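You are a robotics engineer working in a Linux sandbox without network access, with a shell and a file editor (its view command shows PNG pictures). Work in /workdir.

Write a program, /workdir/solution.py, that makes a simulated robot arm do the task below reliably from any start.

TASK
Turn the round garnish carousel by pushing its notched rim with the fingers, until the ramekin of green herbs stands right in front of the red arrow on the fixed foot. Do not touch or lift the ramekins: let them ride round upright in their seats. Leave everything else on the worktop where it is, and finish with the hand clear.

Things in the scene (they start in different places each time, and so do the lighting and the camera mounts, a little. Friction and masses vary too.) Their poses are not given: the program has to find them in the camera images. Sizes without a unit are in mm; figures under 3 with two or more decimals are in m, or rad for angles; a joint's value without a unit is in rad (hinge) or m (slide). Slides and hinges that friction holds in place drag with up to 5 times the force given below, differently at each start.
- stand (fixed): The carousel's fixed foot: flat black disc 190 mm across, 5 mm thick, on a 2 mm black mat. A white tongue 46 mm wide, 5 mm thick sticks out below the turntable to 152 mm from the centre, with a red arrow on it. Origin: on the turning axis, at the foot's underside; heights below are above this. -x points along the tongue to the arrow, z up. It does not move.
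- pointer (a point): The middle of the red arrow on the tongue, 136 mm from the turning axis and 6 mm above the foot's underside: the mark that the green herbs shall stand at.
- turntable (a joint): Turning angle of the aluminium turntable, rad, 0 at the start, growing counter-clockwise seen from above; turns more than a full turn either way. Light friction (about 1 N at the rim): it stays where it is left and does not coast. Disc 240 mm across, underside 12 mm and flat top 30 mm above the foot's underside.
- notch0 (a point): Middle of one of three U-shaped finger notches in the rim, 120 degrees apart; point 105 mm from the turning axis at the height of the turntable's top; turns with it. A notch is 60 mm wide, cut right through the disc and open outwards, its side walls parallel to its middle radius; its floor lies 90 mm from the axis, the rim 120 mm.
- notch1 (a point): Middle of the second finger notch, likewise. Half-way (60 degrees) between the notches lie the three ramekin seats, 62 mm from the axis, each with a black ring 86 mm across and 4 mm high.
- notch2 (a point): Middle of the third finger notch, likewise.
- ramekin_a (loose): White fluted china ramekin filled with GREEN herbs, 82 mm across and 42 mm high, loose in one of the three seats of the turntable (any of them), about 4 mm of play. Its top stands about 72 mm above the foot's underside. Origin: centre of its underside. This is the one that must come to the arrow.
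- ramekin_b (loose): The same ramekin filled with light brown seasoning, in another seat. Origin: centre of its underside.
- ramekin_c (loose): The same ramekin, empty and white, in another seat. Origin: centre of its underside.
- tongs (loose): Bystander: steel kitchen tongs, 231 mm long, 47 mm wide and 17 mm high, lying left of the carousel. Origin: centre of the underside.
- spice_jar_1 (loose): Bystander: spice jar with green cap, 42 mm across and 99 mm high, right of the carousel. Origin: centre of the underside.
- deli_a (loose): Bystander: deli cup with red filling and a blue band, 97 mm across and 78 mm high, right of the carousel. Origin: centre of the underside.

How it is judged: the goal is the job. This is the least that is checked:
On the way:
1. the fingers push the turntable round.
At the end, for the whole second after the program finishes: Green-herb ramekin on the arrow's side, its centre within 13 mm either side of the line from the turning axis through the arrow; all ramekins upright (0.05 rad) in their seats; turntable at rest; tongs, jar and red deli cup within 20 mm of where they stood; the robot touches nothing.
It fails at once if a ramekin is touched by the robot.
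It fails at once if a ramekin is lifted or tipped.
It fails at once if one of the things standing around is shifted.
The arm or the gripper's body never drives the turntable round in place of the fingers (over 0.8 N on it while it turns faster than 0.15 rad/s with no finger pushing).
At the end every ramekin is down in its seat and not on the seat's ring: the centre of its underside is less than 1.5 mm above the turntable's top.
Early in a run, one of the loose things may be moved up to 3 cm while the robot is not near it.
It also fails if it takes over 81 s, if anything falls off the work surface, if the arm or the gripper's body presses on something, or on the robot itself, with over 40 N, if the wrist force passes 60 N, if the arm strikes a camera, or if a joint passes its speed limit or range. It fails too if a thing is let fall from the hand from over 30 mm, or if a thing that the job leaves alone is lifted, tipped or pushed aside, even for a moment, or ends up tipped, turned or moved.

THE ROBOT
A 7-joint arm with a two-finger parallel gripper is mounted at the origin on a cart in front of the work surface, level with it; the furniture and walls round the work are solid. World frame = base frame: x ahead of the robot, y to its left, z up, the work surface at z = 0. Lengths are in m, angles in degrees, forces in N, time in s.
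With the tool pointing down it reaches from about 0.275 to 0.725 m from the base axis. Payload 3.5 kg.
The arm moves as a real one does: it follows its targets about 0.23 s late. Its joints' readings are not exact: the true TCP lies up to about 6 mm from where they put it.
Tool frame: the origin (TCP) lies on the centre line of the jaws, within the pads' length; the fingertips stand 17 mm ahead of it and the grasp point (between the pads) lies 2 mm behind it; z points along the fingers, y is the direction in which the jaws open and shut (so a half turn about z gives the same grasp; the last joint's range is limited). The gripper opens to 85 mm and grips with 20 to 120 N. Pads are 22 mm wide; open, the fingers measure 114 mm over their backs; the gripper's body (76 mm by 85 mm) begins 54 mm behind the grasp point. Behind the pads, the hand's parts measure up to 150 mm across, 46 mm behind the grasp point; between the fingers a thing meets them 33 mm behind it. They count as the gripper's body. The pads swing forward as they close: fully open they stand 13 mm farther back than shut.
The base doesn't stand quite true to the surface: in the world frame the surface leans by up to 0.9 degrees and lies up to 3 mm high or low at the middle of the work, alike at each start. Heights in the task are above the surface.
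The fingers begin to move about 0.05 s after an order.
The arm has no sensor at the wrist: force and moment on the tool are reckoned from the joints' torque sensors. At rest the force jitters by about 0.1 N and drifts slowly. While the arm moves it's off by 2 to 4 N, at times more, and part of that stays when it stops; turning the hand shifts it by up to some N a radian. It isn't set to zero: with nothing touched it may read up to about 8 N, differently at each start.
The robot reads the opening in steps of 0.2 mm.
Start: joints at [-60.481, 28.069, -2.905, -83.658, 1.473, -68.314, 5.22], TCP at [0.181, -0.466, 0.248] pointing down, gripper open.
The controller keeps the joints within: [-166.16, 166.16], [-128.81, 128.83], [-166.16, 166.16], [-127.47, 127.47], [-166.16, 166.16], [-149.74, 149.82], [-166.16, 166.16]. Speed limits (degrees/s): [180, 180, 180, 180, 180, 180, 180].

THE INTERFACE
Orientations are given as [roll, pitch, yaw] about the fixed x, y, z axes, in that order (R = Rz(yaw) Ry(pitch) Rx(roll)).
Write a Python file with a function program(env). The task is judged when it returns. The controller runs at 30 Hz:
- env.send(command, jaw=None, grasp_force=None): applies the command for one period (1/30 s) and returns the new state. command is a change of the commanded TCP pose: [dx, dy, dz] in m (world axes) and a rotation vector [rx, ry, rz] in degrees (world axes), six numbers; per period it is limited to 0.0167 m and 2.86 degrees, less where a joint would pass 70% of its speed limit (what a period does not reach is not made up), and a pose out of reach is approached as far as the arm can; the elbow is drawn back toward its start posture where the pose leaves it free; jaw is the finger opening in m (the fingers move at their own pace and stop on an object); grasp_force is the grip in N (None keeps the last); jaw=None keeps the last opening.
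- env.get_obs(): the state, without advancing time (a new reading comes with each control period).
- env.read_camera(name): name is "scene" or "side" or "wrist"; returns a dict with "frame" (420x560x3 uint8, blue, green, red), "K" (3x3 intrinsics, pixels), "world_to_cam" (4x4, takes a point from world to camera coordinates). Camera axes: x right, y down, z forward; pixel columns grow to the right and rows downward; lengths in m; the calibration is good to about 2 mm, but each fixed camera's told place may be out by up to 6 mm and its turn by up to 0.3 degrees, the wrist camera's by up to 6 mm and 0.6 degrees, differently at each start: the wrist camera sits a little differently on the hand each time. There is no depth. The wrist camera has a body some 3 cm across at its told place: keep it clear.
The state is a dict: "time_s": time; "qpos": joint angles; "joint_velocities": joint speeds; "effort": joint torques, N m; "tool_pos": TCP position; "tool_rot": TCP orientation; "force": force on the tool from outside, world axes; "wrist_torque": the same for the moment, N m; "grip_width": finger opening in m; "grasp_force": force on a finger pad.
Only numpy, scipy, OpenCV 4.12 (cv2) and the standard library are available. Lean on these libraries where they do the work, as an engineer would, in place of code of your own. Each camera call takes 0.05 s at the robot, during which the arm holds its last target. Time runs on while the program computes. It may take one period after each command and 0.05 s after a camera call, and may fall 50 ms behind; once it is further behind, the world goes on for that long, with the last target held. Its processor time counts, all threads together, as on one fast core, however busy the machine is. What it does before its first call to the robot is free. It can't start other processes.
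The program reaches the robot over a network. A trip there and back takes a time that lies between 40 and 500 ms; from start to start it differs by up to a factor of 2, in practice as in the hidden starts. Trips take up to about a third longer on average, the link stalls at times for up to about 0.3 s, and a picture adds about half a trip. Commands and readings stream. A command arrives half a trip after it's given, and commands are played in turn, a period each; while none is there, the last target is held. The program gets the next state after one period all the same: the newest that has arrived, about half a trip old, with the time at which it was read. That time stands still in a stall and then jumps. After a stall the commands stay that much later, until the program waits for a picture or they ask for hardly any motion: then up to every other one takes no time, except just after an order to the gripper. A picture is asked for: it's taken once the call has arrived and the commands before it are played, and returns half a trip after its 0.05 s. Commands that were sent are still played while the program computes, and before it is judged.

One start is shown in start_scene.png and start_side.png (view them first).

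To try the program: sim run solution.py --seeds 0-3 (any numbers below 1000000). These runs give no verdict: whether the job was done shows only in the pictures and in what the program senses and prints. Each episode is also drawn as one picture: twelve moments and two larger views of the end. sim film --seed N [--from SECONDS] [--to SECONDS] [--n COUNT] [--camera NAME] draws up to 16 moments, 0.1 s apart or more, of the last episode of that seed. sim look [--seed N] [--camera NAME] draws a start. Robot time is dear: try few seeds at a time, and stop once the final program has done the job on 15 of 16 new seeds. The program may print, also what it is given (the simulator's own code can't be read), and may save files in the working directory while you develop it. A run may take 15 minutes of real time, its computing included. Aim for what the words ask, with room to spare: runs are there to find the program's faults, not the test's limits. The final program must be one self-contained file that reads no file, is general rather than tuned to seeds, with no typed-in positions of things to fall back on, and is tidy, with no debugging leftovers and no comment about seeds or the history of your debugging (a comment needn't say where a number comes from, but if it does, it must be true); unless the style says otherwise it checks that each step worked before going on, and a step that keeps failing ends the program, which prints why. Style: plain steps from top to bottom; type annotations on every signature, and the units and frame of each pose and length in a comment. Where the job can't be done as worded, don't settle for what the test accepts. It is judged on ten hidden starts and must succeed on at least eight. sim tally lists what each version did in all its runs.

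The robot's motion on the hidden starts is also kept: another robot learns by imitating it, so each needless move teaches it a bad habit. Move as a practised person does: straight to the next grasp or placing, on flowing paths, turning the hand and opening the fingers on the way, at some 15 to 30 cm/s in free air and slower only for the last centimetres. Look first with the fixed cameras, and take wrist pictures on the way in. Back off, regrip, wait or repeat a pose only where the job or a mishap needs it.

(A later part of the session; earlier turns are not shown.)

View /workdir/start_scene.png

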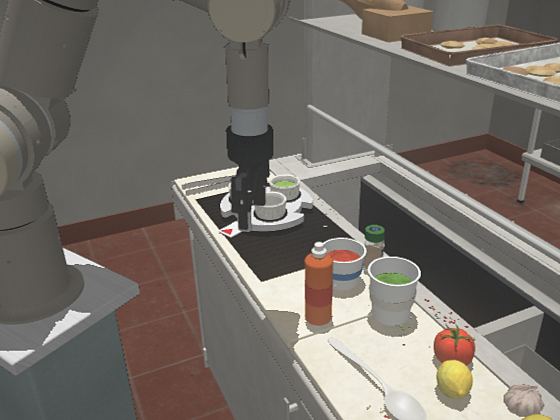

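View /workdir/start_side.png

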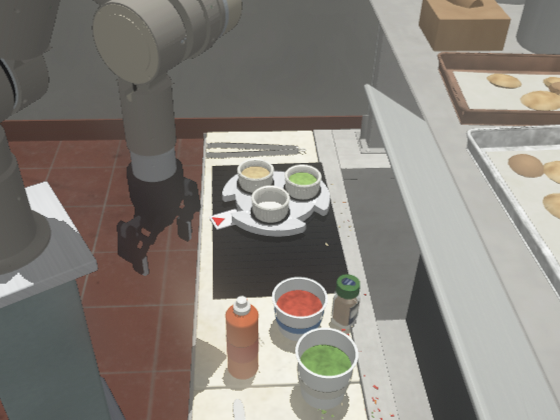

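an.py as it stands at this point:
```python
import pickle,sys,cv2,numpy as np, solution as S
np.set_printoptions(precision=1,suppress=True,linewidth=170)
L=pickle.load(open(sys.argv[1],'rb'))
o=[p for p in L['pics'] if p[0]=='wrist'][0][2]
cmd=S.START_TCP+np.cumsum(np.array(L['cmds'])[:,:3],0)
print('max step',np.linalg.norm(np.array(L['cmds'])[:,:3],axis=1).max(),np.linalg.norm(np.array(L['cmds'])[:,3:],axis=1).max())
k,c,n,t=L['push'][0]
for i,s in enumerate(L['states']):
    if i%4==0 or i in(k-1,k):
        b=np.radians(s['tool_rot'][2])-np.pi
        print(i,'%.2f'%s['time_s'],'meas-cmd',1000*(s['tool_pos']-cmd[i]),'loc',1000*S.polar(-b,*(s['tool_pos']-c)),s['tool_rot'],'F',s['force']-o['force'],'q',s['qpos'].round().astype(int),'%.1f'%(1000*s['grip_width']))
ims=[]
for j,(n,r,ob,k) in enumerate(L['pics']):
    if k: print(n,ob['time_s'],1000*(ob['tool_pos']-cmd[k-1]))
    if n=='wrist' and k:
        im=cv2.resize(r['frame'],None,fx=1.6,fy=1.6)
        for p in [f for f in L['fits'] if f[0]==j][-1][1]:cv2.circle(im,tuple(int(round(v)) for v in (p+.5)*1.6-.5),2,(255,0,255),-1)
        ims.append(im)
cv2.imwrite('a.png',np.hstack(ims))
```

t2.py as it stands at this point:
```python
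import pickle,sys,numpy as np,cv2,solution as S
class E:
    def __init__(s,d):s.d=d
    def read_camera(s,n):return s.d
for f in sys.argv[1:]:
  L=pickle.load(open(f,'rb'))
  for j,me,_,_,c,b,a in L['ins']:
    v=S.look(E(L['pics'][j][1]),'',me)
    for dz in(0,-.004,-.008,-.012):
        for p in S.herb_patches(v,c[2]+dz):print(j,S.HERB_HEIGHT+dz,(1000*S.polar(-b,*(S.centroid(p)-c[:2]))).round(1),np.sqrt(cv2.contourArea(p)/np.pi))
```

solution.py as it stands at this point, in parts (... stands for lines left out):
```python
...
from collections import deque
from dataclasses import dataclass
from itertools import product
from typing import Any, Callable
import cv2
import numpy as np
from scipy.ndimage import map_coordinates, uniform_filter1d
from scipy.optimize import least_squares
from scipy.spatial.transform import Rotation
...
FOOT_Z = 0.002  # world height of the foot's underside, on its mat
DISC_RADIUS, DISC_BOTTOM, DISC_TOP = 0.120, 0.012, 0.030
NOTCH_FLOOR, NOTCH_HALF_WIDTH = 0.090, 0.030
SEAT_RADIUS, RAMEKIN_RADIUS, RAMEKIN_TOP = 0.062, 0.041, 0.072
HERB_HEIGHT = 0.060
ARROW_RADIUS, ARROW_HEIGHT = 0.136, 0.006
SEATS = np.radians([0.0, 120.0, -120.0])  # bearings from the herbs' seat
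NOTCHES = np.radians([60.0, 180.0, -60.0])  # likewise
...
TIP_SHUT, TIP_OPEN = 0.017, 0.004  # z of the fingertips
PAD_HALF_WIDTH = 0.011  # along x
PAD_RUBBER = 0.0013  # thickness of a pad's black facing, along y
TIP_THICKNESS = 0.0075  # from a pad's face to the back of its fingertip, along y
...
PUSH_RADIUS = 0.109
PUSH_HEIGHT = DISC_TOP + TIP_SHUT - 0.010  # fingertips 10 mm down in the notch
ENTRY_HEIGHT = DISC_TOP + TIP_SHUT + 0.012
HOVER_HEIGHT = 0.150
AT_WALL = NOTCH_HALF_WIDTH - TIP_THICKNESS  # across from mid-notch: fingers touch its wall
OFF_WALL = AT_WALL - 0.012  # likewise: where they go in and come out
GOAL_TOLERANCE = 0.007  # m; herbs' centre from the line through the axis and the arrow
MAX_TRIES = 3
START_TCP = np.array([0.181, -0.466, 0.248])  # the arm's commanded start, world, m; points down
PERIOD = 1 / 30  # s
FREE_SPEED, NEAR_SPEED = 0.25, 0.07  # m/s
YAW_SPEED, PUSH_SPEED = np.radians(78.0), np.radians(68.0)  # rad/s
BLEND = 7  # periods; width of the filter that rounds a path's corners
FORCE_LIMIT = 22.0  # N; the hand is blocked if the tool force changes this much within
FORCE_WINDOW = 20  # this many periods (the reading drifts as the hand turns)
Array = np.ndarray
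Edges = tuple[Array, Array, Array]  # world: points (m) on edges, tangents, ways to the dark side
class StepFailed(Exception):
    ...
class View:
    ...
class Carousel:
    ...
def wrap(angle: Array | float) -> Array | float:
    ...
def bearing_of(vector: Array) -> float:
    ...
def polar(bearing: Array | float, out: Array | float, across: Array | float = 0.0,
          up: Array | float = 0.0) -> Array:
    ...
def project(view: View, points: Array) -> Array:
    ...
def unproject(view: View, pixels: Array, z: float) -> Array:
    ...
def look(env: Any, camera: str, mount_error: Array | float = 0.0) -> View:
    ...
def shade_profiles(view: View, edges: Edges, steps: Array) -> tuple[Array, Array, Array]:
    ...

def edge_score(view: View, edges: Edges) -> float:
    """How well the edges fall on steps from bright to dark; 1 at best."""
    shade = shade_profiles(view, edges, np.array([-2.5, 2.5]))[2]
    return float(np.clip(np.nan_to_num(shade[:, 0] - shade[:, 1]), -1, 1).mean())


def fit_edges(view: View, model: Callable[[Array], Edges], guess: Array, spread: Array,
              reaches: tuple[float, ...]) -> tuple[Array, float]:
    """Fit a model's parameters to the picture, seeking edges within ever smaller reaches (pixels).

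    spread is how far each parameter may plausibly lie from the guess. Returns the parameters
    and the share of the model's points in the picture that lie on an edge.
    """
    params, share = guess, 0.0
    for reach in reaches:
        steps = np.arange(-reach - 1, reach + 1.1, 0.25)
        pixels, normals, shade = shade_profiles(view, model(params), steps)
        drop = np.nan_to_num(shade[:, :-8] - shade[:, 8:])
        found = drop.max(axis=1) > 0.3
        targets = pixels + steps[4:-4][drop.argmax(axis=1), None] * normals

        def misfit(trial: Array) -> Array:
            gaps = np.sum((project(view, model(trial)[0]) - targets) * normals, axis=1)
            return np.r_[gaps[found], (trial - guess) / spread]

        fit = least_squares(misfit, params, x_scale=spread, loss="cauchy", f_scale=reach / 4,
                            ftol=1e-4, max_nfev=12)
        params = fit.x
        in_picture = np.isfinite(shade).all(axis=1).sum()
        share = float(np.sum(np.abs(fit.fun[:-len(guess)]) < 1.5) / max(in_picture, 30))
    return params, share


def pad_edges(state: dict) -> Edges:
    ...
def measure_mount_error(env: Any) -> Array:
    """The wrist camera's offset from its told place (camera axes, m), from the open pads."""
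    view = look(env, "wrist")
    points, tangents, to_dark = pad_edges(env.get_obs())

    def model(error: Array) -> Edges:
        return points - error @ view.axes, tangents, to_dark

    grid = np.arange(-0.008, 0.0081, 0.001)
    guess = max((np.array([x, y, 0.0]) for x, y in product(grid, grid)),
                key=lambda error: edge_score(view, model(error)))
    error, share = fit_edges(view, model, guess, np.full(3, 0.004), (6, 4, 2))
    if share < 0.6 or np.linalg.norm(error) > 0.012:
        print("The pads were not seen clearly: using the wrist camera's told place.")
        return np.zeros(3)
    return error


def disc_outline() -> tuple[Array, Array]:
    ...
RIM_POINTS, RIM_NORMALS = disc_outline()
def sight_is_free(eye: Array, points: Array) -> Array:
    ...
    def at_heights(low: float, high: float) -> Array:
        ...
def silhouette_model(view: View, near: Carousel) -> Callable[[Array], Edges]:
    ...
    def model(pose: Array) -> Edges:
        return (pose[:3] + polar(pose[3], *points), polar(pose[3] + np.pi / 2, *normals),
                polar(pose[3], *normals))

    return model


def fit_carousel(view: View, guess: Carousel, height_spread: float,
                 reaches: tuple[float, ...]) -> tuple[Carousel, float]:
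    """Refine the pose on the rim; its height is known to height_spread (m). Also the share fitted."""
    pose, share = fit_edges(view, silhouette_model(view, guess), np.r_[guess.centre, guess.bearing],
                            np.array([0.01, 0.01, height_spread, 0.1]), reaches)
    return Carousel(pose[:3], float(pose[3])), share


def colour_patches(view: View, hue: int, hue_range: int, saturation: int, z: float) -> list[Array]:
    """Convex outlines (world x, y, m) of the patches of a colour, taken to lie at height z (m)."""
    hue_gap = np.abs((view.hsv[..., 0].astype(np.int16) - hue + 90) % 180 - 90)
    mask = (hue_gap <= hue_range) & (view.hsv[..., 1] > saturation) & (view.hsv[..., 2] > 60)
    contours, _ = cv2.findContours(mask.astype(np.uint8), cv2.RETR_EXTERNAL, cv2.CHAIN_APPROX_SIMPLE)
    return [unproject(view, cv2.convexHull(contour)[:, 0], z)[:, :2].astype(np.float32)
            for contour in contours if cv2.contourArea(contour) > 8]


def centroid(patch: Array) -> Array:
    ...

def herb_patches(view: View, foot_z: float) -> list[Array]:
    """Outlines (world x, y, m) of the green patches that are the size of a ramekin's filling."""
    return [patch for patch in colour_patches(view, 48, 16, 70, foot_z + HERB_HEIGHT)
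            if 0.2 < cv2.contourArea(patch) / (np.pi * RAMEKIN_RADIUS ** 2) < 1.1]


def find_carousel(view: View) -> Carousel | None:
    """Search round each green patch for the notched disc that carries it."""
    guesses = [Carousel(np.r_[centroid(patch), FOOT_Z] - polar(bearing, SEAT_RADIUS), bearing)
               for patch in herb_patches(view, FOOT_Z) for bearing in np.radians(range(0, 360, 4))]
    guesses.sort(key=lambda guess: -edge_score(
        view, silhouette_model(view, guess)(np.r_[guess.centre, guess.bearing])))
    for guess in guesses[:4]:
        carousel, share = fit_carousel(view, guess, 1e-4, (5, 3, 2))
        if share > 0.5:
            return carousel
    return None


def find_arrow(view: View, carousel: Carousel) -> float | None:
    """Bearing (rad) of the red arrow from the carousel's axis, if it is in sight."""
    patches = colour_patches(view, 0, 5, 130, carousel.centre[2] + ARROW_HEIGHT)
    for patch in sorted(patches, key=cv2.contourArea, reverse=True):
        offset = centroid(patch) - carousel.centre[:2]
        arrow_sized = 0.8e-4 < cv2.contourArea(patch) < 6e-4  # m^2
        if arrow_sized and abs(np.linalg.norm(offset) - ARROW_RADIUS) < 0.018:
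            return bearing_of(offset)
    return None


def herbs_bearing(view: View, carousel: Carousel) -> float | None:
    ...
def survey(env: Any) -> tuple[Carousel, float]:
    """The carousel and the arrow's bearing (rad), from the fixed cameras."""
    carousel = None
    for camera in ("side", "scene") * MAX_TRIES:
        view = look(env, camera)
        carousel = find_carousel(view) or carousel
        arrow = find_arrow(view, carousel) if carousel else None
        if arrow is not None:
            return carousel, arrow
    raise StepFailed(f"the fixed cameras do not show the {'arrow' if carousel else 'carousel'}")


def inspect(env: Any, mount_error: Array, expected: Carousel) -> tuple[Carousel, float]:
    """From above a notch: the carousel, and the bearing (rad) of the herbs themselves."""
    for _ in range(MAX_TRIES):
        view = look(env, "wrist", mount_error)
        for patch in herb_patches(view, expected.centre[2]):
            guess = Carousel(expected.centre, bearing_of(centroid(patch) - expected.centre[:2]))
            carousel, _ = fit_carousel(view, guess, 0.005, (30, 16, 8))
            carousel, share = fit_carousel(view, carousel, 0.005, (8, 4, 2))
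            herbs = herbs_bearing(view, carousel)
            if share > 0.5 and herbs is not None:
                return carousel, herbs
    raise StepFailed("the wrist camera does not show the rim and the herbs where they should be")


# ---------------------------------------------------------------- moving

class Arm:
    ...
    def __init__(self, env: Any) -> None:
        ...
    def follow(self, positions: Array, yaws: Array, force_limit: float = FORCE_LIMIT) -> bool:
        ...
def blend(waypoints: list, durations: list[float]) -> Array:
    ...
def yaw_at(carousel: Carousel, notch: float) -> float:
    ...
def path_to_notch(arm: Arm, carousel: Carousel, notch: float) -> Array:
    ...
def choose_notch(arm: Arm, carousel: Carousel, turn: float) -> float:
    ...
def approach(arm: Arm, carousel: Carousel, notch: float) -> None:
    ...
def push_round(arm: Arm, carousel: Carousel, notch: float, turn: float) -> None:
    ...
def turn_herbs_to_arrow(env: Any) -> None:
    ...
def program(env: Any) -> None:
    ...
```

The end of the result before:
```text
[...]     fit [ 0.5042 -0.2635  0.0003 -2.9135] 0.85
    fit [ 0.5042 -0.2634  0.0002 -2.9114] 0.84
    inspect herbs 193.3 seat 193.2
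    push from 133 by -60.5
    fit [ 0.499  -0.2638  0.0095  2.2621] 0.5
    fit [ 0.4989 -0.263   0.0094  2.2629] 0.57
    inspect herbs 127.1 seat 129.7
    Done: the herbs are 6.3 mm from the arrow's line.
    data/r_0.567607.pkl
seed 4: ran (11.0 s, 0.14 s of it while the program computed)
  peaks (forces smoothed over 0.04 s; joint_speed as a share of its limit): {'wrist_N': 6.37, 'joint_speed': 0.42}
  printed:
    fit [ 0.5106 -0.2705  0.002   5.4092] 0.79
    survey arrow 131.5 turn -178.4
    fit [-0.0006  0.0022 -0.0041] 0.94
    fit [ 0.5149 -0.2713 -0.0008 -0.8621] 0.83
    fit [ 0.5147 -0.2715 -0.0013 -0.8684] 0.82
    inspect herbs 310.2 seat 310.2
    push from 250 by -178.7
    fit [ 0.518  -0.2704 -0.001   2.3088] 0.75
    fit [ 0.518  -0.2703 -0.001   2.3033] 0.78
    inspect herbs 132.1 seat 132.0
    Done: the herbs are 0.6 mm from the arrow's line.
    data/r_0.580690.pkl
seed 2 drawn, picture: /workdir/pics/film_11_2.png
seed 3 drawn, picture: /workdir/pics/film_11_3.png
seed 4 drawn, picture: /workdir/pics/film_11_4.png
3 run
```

```bash
cd /workdir; python3 an.py data/r_0.564132.pkl | tail -42; cp a.png b.png; python3 an.py data/r_0.567607.pkl | tail -28; python3 -c "
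import cv2,numpy as np;cv2.imwrite('a.png',np.vstack([cv2.imread('b.png'),cv2.imread('a.png')]))"
```

View /workdir/a.png

```text
48 2.78 meas-cmd [-113.1  -66.1   38.8] loc [185.6 166.2 197. ] [-180.     0.    -6.7] F [-0.5  1.5 -0.2] q [-49  28   9 -93  -5 -60 -31] 0.0
52 2.92 meas-cmd [-104.2  -61.1   35.7] loc [187.1 119.9 189. ] [-180.     0.     3.1] F [-0.5  1.7 -0.8] q [-47  28  11 -93  -6 -59 -37] 0.0
56 3.05 meas-cmd [-83.6 -48.3  28.1] loc [178.3  75.9 180.1] [-179.9    0.1   13.3] F [-2.2  0.7  0.2] q [-45  29  13 -93  -7 -59 -43] 0.0
57 3.08 meas-cmd [-78.  -44.3  25.6] loc [174.9  65.7 177.6] [-179.8    0.1   15.8] F [-1.   0.9 -0.2] q [-45  30  13 -93  -8 -59 -45] 0.0
58 3.73 meas-cmd [-1.6  0.4 -0. ] loc [ 98.9  -8.4 152. ] [-179.9   -0.1   46.6] F [-2.6  1.9  0.2] q [-39  34  18 -90 -12 -58 -64] 0.0
60 3.80 meas-cmd [-1.2 -0.1  0.9] loc [ 99.   -8.1 152.2] [-180.    -0.    46.8] F [-3.   2.2  1. ] q [-39  34  18 -90 -12 -58 -64] 0.0
64 3.93 meas-cmd [ 0.3  0.4 10. ] loc [ 98.7  -7.9 152.4] [180.  -0.  47.] F [-3.1  2.5  1.1] q [-39  34  18 -90 -12 -58 -65] 0.0
68 4.07 meas-cmd [ 3.2  2.1 35.1] loc [ 98.5  -7.8 152.3] [180.   -0.   47.1] F [-2.6  2.3  1.1] q [-39  34  18 -90 -12 -58 -65] 0.0
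72 4.18 meas-cmd [ 6.3  4.2 67.1] loc [ 98.5  -7.9 152.3] [180.    0.   47.2] F [-2.9  2.2  1.4] q [-39  34  18 -90 -12 -58 -65] 0.0
76 4.28 meas-cmd [ 8.3  5.  91.6] loc [ 99.   -7.7 152.4] [180.    0.1  47.2] F [-2.1  2.3  1.6] q [-39  34  18 -89 -12 -58 -65] 0.0
80 4.47 meas-cmd [ 9.8  4.3 98.6] loc [ 99.1  -6.4 146. ] [179.8   0.   47.2] F [-0.6  3.6  2.7] q [-38  35  17 -89 -11 -57 -65] 0.0
84 4.59 meas-cmd [10.4  1.5 88.7] loc [100.8  -6.2 128.9] [179.7  -0.   47.2] F [-1.7  3.4  2.1] q [-37  37  15 -90 -11 -55 -66] 0.0
88 4.74 meas-cmd [11.9 -5.2 60.7] loc [104.3  -8.1  98. ] [180.   -0.   47.1] F [-0.9  3.1  0.4] q [-37  39  14 -91 -11 -51 -66] 0.0
92 4.88 meas-cmd [ 17.1 -17.3  35.6] loc [107.   -9.3  72.6] [-179.9   -0.    47.1] F [-1.1  2.   0.4] q [-36  42  13 -92 -11 -48 -66] 0.0
96 4.98 meas-cmd [ 23.  -33.2  20.7] loc [108.4 -10.   57.7] [-179.9    0.    47.1] F [-1.5  2.5  0.1] q [-36  43  12 -92 -11 -46 -66] 0.0
100 5.10 meas-cmd [ 26.9 -49.6  10.6] loc [108.7 -11.   47.6] [-179.9   -0.    47.1] F [-1.3  2.  -0.4] q [-35  44  11 -92 -11 -44 -67] 0.0
104 5.28 meas-cmd [ 24.4 -62.5   3.3] loc [109.  -15.4  40.3] [180.  -0.  46.] F [-1.6  1.5  0.4] q [-34  45   9 -93 -10 -43 -66] 0.0
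108 5.41 meas-cmd [ 18.5 -72.7   1.5] loc [108.7 -17.2  38.5] [179.8  -0.1  42.2] F [ 1.1 -0.9 10.7] q [-32  45   7 -94  -8 -41 -63] -0.0
112 5.53 meas-cmd [  8.6 -78.    0.9] loc [108.1 -19.7  37.9] [179.8  -0.1  36.4] F [ 0.6 -0.8  8.5] q [-30  45   5 -96  -5 -40 -59] -0.0
116 5.66 meas-cmd [ -2.9 -81.2   0.8] loc [107.9 -20.3  37.8] [179.9  -0.1  29.2] F [ 0.6 -2.2  8.2] q [-27  44   2 -97  -3 -39 -53] -0.0
120 5.80 meas-cmd [-15.6 -79.2   0.8] loc [107.6 -21.1  37.8] [179.9  -0.   20.3] F [-1.2 -2.   6. ] q [-24  44  -1 -98   1 -38 -45] -0.0
124 5.89 meas-cmd [-27.7 -81.4   1.2] loc [107.6 -21.4  38.2] [179.9  -0.1  14.4] F [-1.2 -1.4 -1.5] q [-21  44  -2 -98   3 -37 -40] -0.0
128 6.03 meas-cmd [-40.1 -75.2   1.3] loc [107.5 -21.7  38.3] [179.9  -0.1   5. ] F [-1.  -2.2 -0.9] q [-17  45  -5 -98   6 -37 -31] -0.0
132 6.20 meas-cmd [-50.5 -64.    1.2] loc [107.7 -21.5  38.2] [179.9  -0.1  -6.3] F [-0.1 -3.3  4.8] q [-13  46  -8 -98  10 -37 -20] -0.0
136 6.34 meas-cmd [-59.7 -54.4   1.2] loc [107.9 -21.4  38.2] [179.9  -0.1 -15.9] F [-1.4 -3.3  4.5] q [ -9  47 -10 -97  12 -38 -10] -0.0
140 6.46 meas-cmd [-68.9 -46.1   1.1] loc [108.  -21.4  38.1] [180.   -0.1 -23.8] F [-4.6 -2.8  5.9] q [ -7  47 -12 -96  14 -38  -2] -0.0
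144 6.59 meas-cmd [-76.7 -35.9   1.1] loc [108.2 -21.3  38.1] [180.   -0.1 -32. ] F [-3.3 -2.5  7. ] q [ -4  49 -14 -94  16 -39   6] -0.0
148 6.72 meas-cmd [-82.4 -24.    1. ] loc [108.4 -21.   38. ] [180.   -0.  -40.6] F [-2.8 -1.2  7.3] q [ -2  50 -15 -91  18 -41  16] -0.0
152 6.87 meas-cmd [-84.5 -10.2   0.8] loc [108.5 -21.1  37.8] [180.  -0. -50.] F [-4.  -0.9  8. ] q [  0  52 -16 -88  19 -43  26] -0.0
156 7.01 meas-cmd [-84.2   3.6   0.5] loc [108.6 -21.1  37.5] [180.    0.  -59.6] F [-4.5 -2.7  8.7] q [  1  53 -17 -85  20 -45  36] -0.0
160 7.11 meas-cmd [-84.3  14.2   0.4] loc [108.6 -21.1  37.4] [180.    0.  -66.3] F [-5.3 -1.6  7.3] q [  2  55 -18 -82  20 -46  43] -0.0
164 7.27 meas-cmd [-69.2  20.6  -0.1] loc [108.6 -21.   37.1] [179.9   0.  -77.1] F [-6.  -0.9  8. ] q [  3  57 -19 -78  21 -49  55] -0.0
168 7.38 meas-cmd [-53.5  20.1  -2.7] loc [108.7 -20.9  37. ] [179.9  -0.  -85. ] F [-5.1 -3.2  6.4] q [  3  58 -19 -74  21 -51  64] -0.0
172 7.53 meas-cmd [-31.3  14.9  -9.9] loc [108.9 -20.3  36.7] [179.8   0.  -95.2] F [-7.4 -7.1  8.3] q [  2  61 -19 -69  21 -54  74] -0.0
176 7.66 meas-cmd [-13.    7.6 -22.7] loc [108.6 -20.3  36.6] [ 179.8   -0.  -103.2] F [-6.2 -3.4  4.7] q [  1  62 -19 -66  21 -56  83] -0.0
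180 7.81 meas-cmd [  1.2   0.1 -46. ] loc [108.3 -20.6  36.4] [ 179.9   -0.1 -110.2] F [-7.4 -1.8  6.4] q [  0  63 -19 -62  20 -57  90] -0.0
184 7.94 meas-cmd [  5.3  -2.4 -77.1] loc [108.6 -19.3  36.5] [ 179.8   -0.1 -113.3] F [-6.2 -2.1  4.6] q [ -1  64 -18 -62  19 -58  94] -0.0
188 8.07 meas-cmd [   6.2   -1.5 -100.5] loc [110.1 -17.8  38.5] [ 179.8    0.  -114.3] F [-1.5 -1.  -0.3] q [ -1  63 -17 -62  18 -58  96] -0.0
192 8.21 meas-cmd [   4.4   -0.9 -100.1] loc [110.  -15.2  48.9] [ 179.9    0.  -114.7] F [-1.2 -0.8 -1.8] q [ -1  61 -16 -63  17 -58  97] 0.0
wrist 3.7 [-2.2  0.6 -0.2]
wrist 8.9583 [-0.8  0.1 -2.4]
side 9.6 [-0.3 -0.2  0.2]
59 3.13 meas-cmd [-63.3 -72.3  26.2] loc [ 88.9 108.4 177.9] [-179.9   -0.1  -52.6] F [-0.9 -2.7 -1.2] q [ -27   26   -1 -101    1  -53   24] 0.0
60 3.77 meas-cmd [-1.7 -1.1  0.7] loc [109.1   5.4 152.5] [-180.     0.   -46.9] F [-1.9 -0.  -2.3] q [ -17   30    0 -100    0  -51   30] 0.0
64 3.92 meas-cmd [-1.3 -1.2  4. ] loc [108.7   4.6 152.3] [180.    0.  -46.9] F [-2.3 -0.  -2. ] q [ -17   30    0 -100    0  -51   30] 0.0
68 4.04 meas-cmd [-2.8 -2.8 20.9] loc [108.6   4.3 152.2] [180.   -0.  -46.9] F [-2.1  0.  -2. ] q [ -17   30    0 -100    0  -51   30] 0.0
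72 4.17 meas-cmd [-5.8 -5.8 51.2] loc [108.6   4.  152.1] [180.   -0.  -46.9] F [-2.2  0.1 -1.7] q [ -17   30    0 -100    0  -51   30] 0.0
76 4.32 meas-cmd [-8.7 -8.7 80.6] loc [108.5   4.  152. ] [180.   -0.  -46.9] F [-2.5  0.2 -1.7] q [ -17   30    0 -100    0  -51   30] 0.0
80 4.43 meas-cmd [-9.3 -9.8 97.5] loc [108.2   3.4 150.5] [-180.    -0.1  -46.9] F [-3.1 -0.3 -0.6] q [ -17   30    0 -100    0  -50   30] 0.0
84 4.58 meas-cmd [ -6.4 -10.   97.2] loc [106.1   0.4 140.5] [-179.8   -0.3  -46.9] F [-1.5 -0.3  0.5] q [ -16   31    0 -100    0  -49   30] 0.0
88 4.69 meas-cmd [ -8.4 -10.6  82.1] loc [106.9  -2.4 120.3] [-179.9   -0.2  -46.8] F [-1.1 -0.5 -0.5] q [ -16   33   -1 -101    0  -46   30] 0.0
92 4.83 meas-cmd [-14.5 -13.6  53.2] loc [107.6  -6.7  90.3] [-179.9   -0.   -46.8] F [-0.7  1.5  0.3] q [ -15   37   -1 -101    1  -42   30] 0.0
96 4.96 meas-cmd [-27.2 -18.4  30.6] loc [108.5  -9.3  67.6] [180.    0.1 -46.7] F [-1.1 -0.4 -2.4] q [ -15   39   -1 -102    1  -39   31] 0.0
100 5.08 meas-cmd [-43.3 -22.3  15.7] loc [108.8 -10.5  52.7] [180.    0.1 -46.8] F [ 1.1 -0.4 -1.2] q [ -14   41   -1 -102    1  -37   31] 0.0
104 5.24 meas-cmd [-59.9 -22.3   5.5] loc [110.1 -11.9  42.5] [179.9   0.1 -47.2] F [-0.6  0.9 -2. ] q [ -14   42   -1 -102    2  -36   31] 0.0
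108 5.38 meas-cmd [-71.5 -17.6   2.2] loc [109.8 -15.5  39.2] [179.9   0.1 -49.1] F [-5.4 -0.8  2.9] q [ -13   43   -2 -101    2  -36   33] -0.0
112 5.51 meas-cmd [-77.   -8.7   1.4] loc [108.4 -18.9  38.4] [180.   -0.  -54.1] F [-3.6 -1.5  4. ] q [-11  44  -3 -99   3 -37  38] -0.0
116 5.59 meas-cmd [-83.1   0.2   1. ] loc [107.9 -20.   38. ] [180.   -0.  -58.5] F [-2.9 -1.3  4.4] q [-10  45  -4 -97   4 -38  42] -0.0
120 5.76 meas-cmd [-71.2   9.5   0.5] loc [107.5 -21.2  37.5] [180.   -0.1 -68.8] F [-2.9 -2.3  5.6] q [ -8  47  -6 -92   6 -41  52] -0.0
124 5.90 meas-cmd [-54.7  11.9  -1.3] loc [107.5 -21.3  37.3] [180.   -0.1 -77.9] F [-4.  -2.   4.4] q [ -7  50  -7 -88   8 -43  61] -0.0
128 6.03 meas-cmd [-34.8   9.9  -7.1] loc [107.4 -21.4  37.1] [179.9  -0.1 -86.8] F [-4.5 -1.   5.4] q [ -6  52  -8 -84   9 -45  70] -0.0
132 6.18 meas-cmd [-12.5   4.4 -17.8] loc [107.3 -21.8  36.9] [179.9  -0.1 -96.3] F [-3.2 -2.2  6.9] q [ -6  54  -9 -79  10 -48  79] -0.0
136 6.31 meas-cmd [  0.7   0.4 -38.1] loc [108.  -21.7  36.2] [ 179.9   -0.1 -102.1] F [-4.  -4.4  4.2] q [ -6  55  -9 -76  10 -49  84] -0.0
140 6.43 meas-cmd [  6.   -1.7 -67.8] loc [108.5 -20.4  36.3] [ 179.8   -0.1 -105.3] F [-4.6 -3.8 -0.5] q [ -6  56  -9 -75  10 -50  88] -0.0
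144 6.58 meas-cmd [  7.2  -1.1 -94.2] loc [109.9 -18.8  38.5] [ 179.8    0.  -106.7] F [-0.1 -0.3 -1.9] q [ -6  55  -9 -75  10 -51  89] -0.0
148 6.67 meas-cmd [   7.2   -1.1 -101.7] loc [110.  -18.2  45.7] [-180.    0. -107.] F [ 0.9 -1.  -0.9] q [ -6  55  -9 -75   9 -51  90] 0.0
152 6.83 meas-cmd [  2.3  -0.6 -87.7] loc [109.1 -12.8  62.3] [ 179.9    0.  -107.3] F [-1.2 -1.7 -3.3] q [ -6  52  -9 -76   9 -52  90] 0.0
wrist 3.7333 [-2.2 -1.5  0.9]
wrist 7.45 [-0.7  0.  -2.5]
side 8.0917 [-0.3 -0.2  0.2]
```

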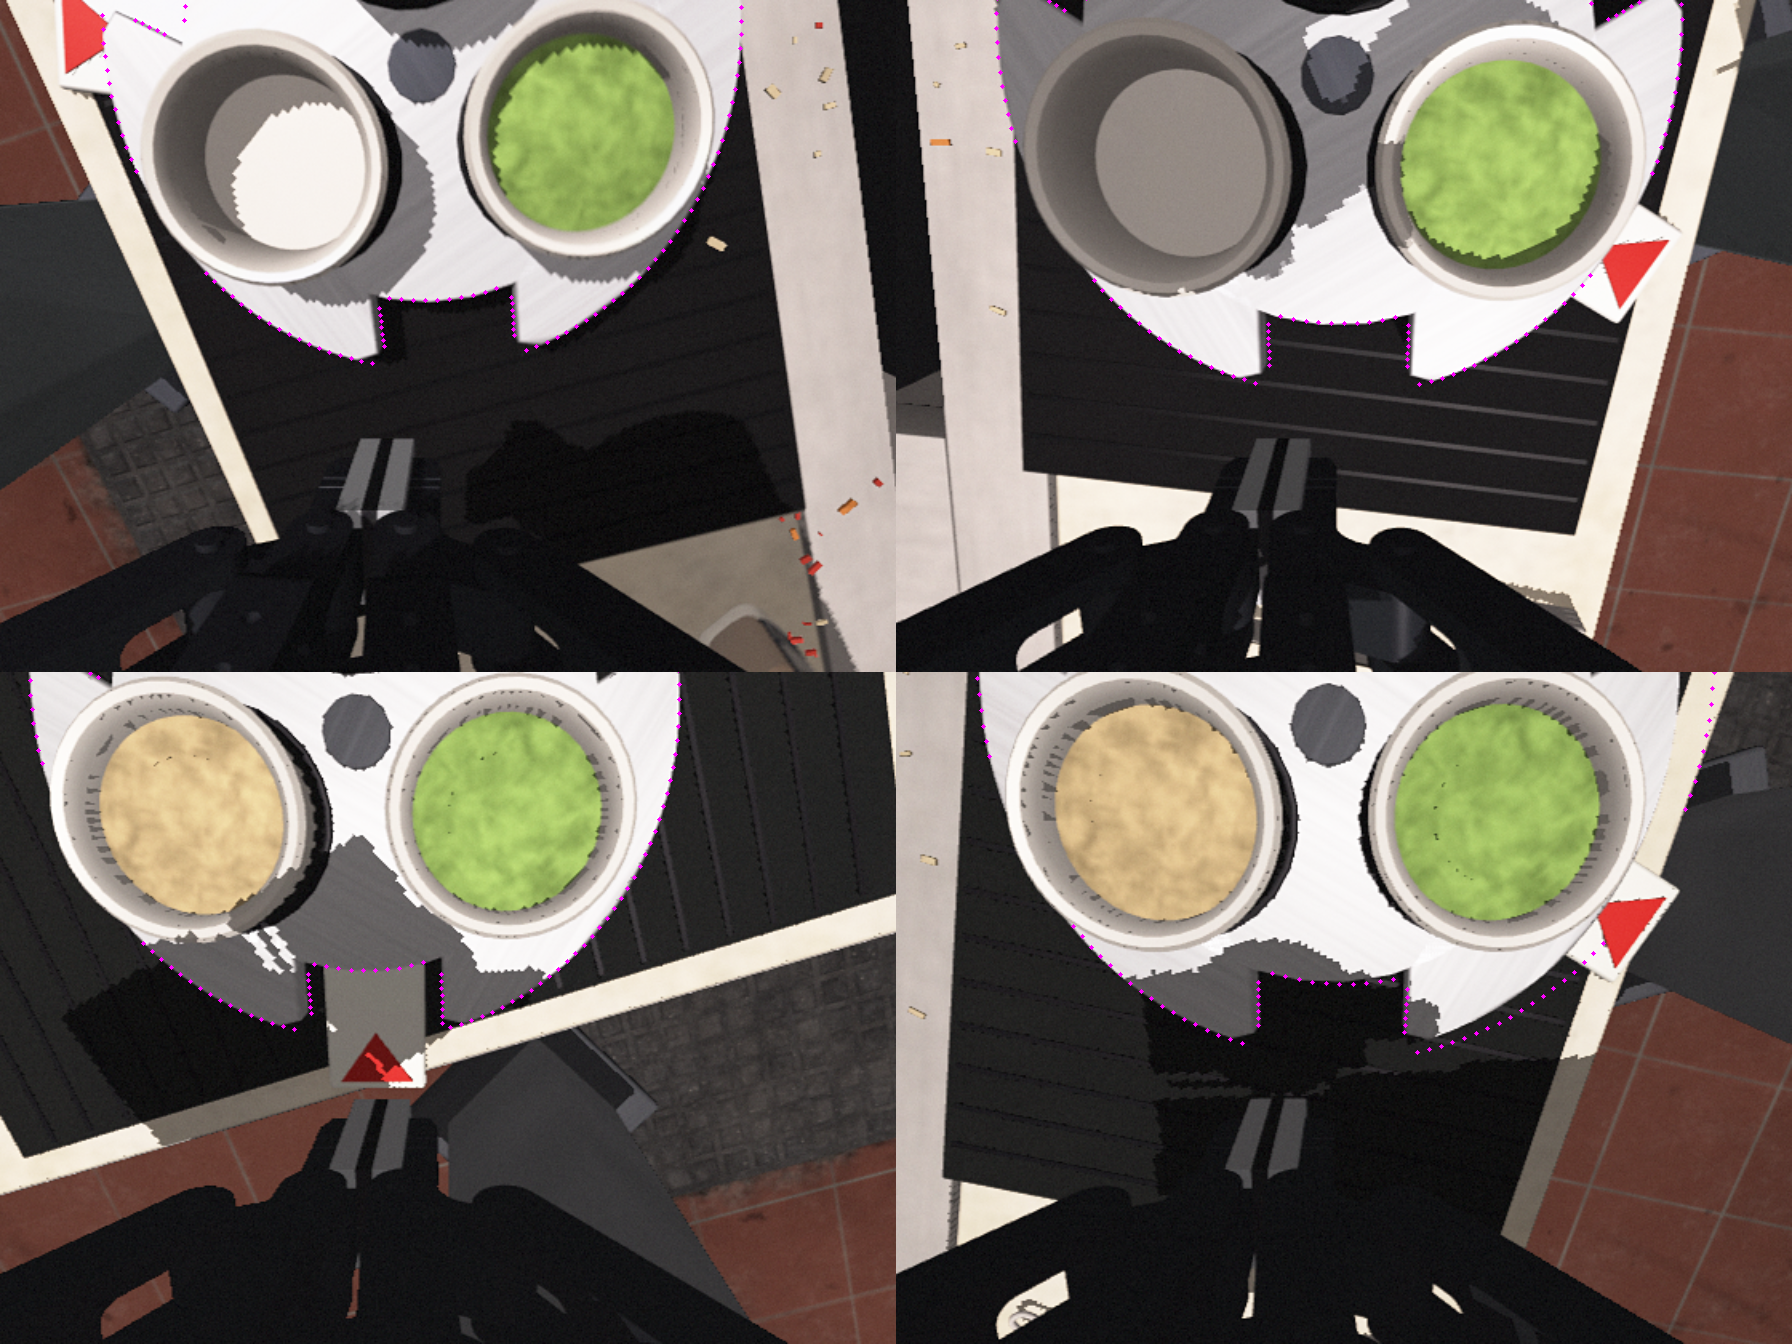

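```bash
cd /workdir; python3 - <<'E'
s=open('solution.py').read()
def between(a,b,new):
    global s
    i=s.index(a);j=s.index(b,i);s=s[:i]+new+s[j:]
between("def fit_carousel(","def colour_patches",'''def fit_carousel(view: View, guesses: list[Carousel], height_spread: float) -> Carousel | None:
    """Fit the likeliest guesses to the rim, their height good to height_spread (m); keep the best."""
    starts = [(silhouette_model(view, guess), np.r_[guess.centre, guess.bearing]) for guess in guesses]
    starts.sort(key=lambda start: -edge_score(view, start[0](start[1])))
    spread = np.array([0.01, 0.01, height_spread, 0.1])
    fits = [fit_edges(view, model, pose, spread) for model, pose in starts[:2]]
    pose, share = max(fits, key=lambda fit: fit[1], default=(None, 0.0))
    return Carousel(pose[:3], float(pose[3])) if share > 0.5 else None


''')
between("def find_carousel(","def find_arrow",'''def guess_carousels(view: View, bearings: Array, foot_z: float) -> list[Carousel]:
    """Poses that put a seat under a green patch, at these bearings (rad) and world height (m)."""
    return [Carousel(np.r_[centroid(patch), foot_z] - polar(bearing, SEAT_RADIUS), bearing)
            for patch in herb_patches(view, foot_z) for bearing in bearings]


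''')
s=s.replace("        carousel = find_carousel(view) or carousel\n","        guesses = guess_carousels(view, np.radians(range(0, 360, 4)), FOOT_Z)\n        carousel = fit_carousel(view, guesses, 1e-4) or carousel\n")
between("        for patch in herb_patches(view, expected.centre[2]):","    raise StepFailed(\"the wrist",'''        for patch in herb_patches(view, expected.centre[2]):
            offset = centroid(patch) - expected.centre[:2]
            if np.linalg.norm(offset) > DISC_RADIUS:
                continue
            bearings = bearing_of(offset) + np.radians(np.arange(-21, 22, 1.5))
            guesses = [guess for rise in (-0.005, 0.0, 0.005)
                       for guess in guess_carousels(view, bearings, expected.centre[2] + rise)]
            carousel = fit_carousel(view, guesses, 0.005)
            herbs = herbs_bearing(view, carousel) if carousel else None
            if herbs is not None:
                return carousel, herbs
''')
s=s.replace('''guess: Array, spread: Array,
              reaches: tuple[float, ...]) -> tuple[Array, float]:
    """Fit a model's parameters to the picture, seeking edges within ever smaller reaches (pixels).''','''guess: Array,
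              spread: Array) -> tuple[Array, float]:
    """Fit a model's parameters to the nearby edges in the picture.''').replace("for reach in reaches:","for reach in (6, 4, 2):  # pixels").replace("np.full(3, 0.004), (6, 4, 2))","np.full(3, 0.004))")
open('solution.py','w').write(s)
E
cat > t2.py <<'E'
import pickle,sys,time,numpy as np,cv2,solution as S
np.set_printoptions(precision=1,suppress=True)
class E:
    def __init__(s,d):s.d=d
    def read_camera(s,n):return s.d
rng=np.random.default_rng(0)
for f in sys.argv[1:]:
  L=pickle.load(open(f,'rb'))
  for j,me,_,_,c,b,a in L['ins']:
    R=[];t=time.time()
    for k in range(15):
        try:
            r,h=S.inspect(E(L['pics'][j][1]),me,S.Carousel(np.r_[c[:2],0]+rng.uniform(-1,1,3)*[.015,.015,.008],b));R.append(np.r_[1000*r.centre,np.degrees([r.bearing,h])%360])
        except S.StepFailed: print('fail')
    print(f,j,np.median(R,0),np.ptp(R,axis=0),round((time.time()-t)/15,3))
E
python3 t2.py data/r_*
cat solution.py - > probe3.py <<'E'

def program(env):
    np.set_printoptions(precision=1,suppress=True)
    c,arrow=survey(env);me=measure_mount_error(env);arm=Arm(env)
    n=choose_notch(arm,c,wrap(arrow-c.bearing));approach(arm,c,c.bearing+n);c,h=inspect(env,me,c);b=c.bearing+n
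    def go(u,v,d,t,hold=15):
        p=blend([arm.position,c.centre+polar(b,u,v,.047-d)],[t]);p=np.vstack([p]+[p[-1]]*hold);arm.follow(p,np.full(len(p),b+np.pi));o=env.get_obs()
        return 1000*(polar(-b,*(o['tool_pos']-c.centre))-[0,0,.047]),polar(-b,*o['force'])
    _,f0=go(.108,-.04,-.008,.8)
    for d in range(-4,6):
        p,f=go(.108,-.04,d/1000,.05,8);print('top',d,p,f-f0)
        if (f-f0)[2]>7:break
    go(.108,-.04,-.008,.2,0);go(.109,-.01,-.008,.4,0);_,f0=go(.109,-.01,.003,.3)
    ims=[]
    for d in (3,6,8,10,12,14,17):
        go(.109,-.012,d/1000,.2,0)
        p,f=go(.109,-.026,d/1000,.3)
        v=look(env,'wrist',me);g=np.r_[c.centre,c.bearing];m=silhouette_model(v,c)
        g=max((g+[0,0,0,x] for x in np.arange(-.1,.02,.005)),key=lambda g:edge_score(v,m(g)))
        r,sh=fit_edges(v,m,g,np.array([1e-5,1e-5,1e-5,.1]));c.bearing=r[3]
        print('wall',d,p,f-f0,'thickness',30+p[1]-1000*.105*wrap(r[3]+n-b),sh)
        ims.append(cv2.cvtColor(v.hsv,cv2.COLOR_HSV2BGR)[170:350,100:340])
        go(.109,-.012,d/1000,.2,0)
    go(.109,-.012,-.1,.5)
    ims.append(ims[0]*0);cv2.imwrite('c.png',cv2.resize((255*(np.vstack([np.hstack(ims[:4]),np.hstack(ims[4:])])/255)**.55).astype('uint8'),None,fx=2,fy=2))
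E
sim run probe3.py --seeds 3
```

View /workdir/c.png

```text
data/r_0.564132.pkl 2 [ 536.1 -234.4   -0.   287.2  287.1] [0.  0.1 0.1 0.  0. ] 0.061
data/r_0.564132.pkl 3 [ 534.8 -231.4    0.4  124.5  124.1] [0.  0.1 0.1 0.  0. ] 0.057
data/r_0.567607.pkl 2 [ 504.2 -263.4    0.3  193.2  193.3] [0.  0.  0.1 0.  0. ] 0.056
data/r_0.567607.pkl 3 [ 504.7 -263.5   -0.8  132.3  132.6] [0.  0.1 0.1 0.  0.1] 0.053
data/r_0.570673.pkl 2 [ 512.5 -253.6   -1.5  328.4  328.3] [0.1 0.  0.1 0.1 0.1] 0.055
data/r_0.570673.pkl 3 [ 510.  -253.8   -0.2  144.5  144.7] [0.  0.  0.1 0.  0. ] 0.056
data/r_0.580690.pkl 2 [ 514.8 -271.5   -1.3  310.3  310.1] [0.  0.  0.1 0.  0. ] 0.055
data/r_0.580690.pkl 3 [ 518.  -270.3   -1.   132.   132.1] [0.  0.1 0.1 0.5 0.1] 0.063
seed 3: ran (35.43 s, 0.13 s of it while the program computed)
  peaks (forces smoothed over 0.04 s; joint_speed as a share of its limit): {'wrist_N': 24.76, 'joint_speed': 0.16}
  printed:
    top -4 [108.1 -39.6   7.4] [-0.3 -0.7  0.6]
    top -3 [108.  -39.7   4.1] [ 0.5 -0.8  1.6]
    top -2 [107.9 -39.8   3.1] [-0.1 -0.4  1.6]
    top -1 [108.  -39.7   2.7] [ 3.9 -0.3 14.1]
    wall 3 [108.8 -23.7  -2.8] [-2.7  5.7 -1. ] thickness 7.065923730814042 0.4782608695652174
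    wall 6 [108.6 -23.5  -5.6] [-3.4  4.5  1.1] thickness 11.793278949469691 0.41304347826086957
    wall 8 [109.3 -23.7  -7.8] [-1.2  2.8 -0.8] thickness 12.825028067279966 0.391304347826087
    wall 10 [109.2 -24.   -9.8] [-0.5  1.   1.3] thickness 13.12563732164884 0.43478260869565216
    wall 12 [109.1 -24.3 -11.7] [-0.   1.3 -0.4] thickness 13.405007709864691 0.38636363636363635
    wall 14 [109.2 -24.  -13.8] [-1.9  2.7  0.3] thickness 15.557517360140134 0.4090909090909091
    wall 17 [109.1 -24.  -16.7] [-0.1  0.8  1.4] thickness 15.594725815364963 0.4090909090909091
seed 3 drawn, picture: /workdir/pics/film_12_3.png
1 run
```

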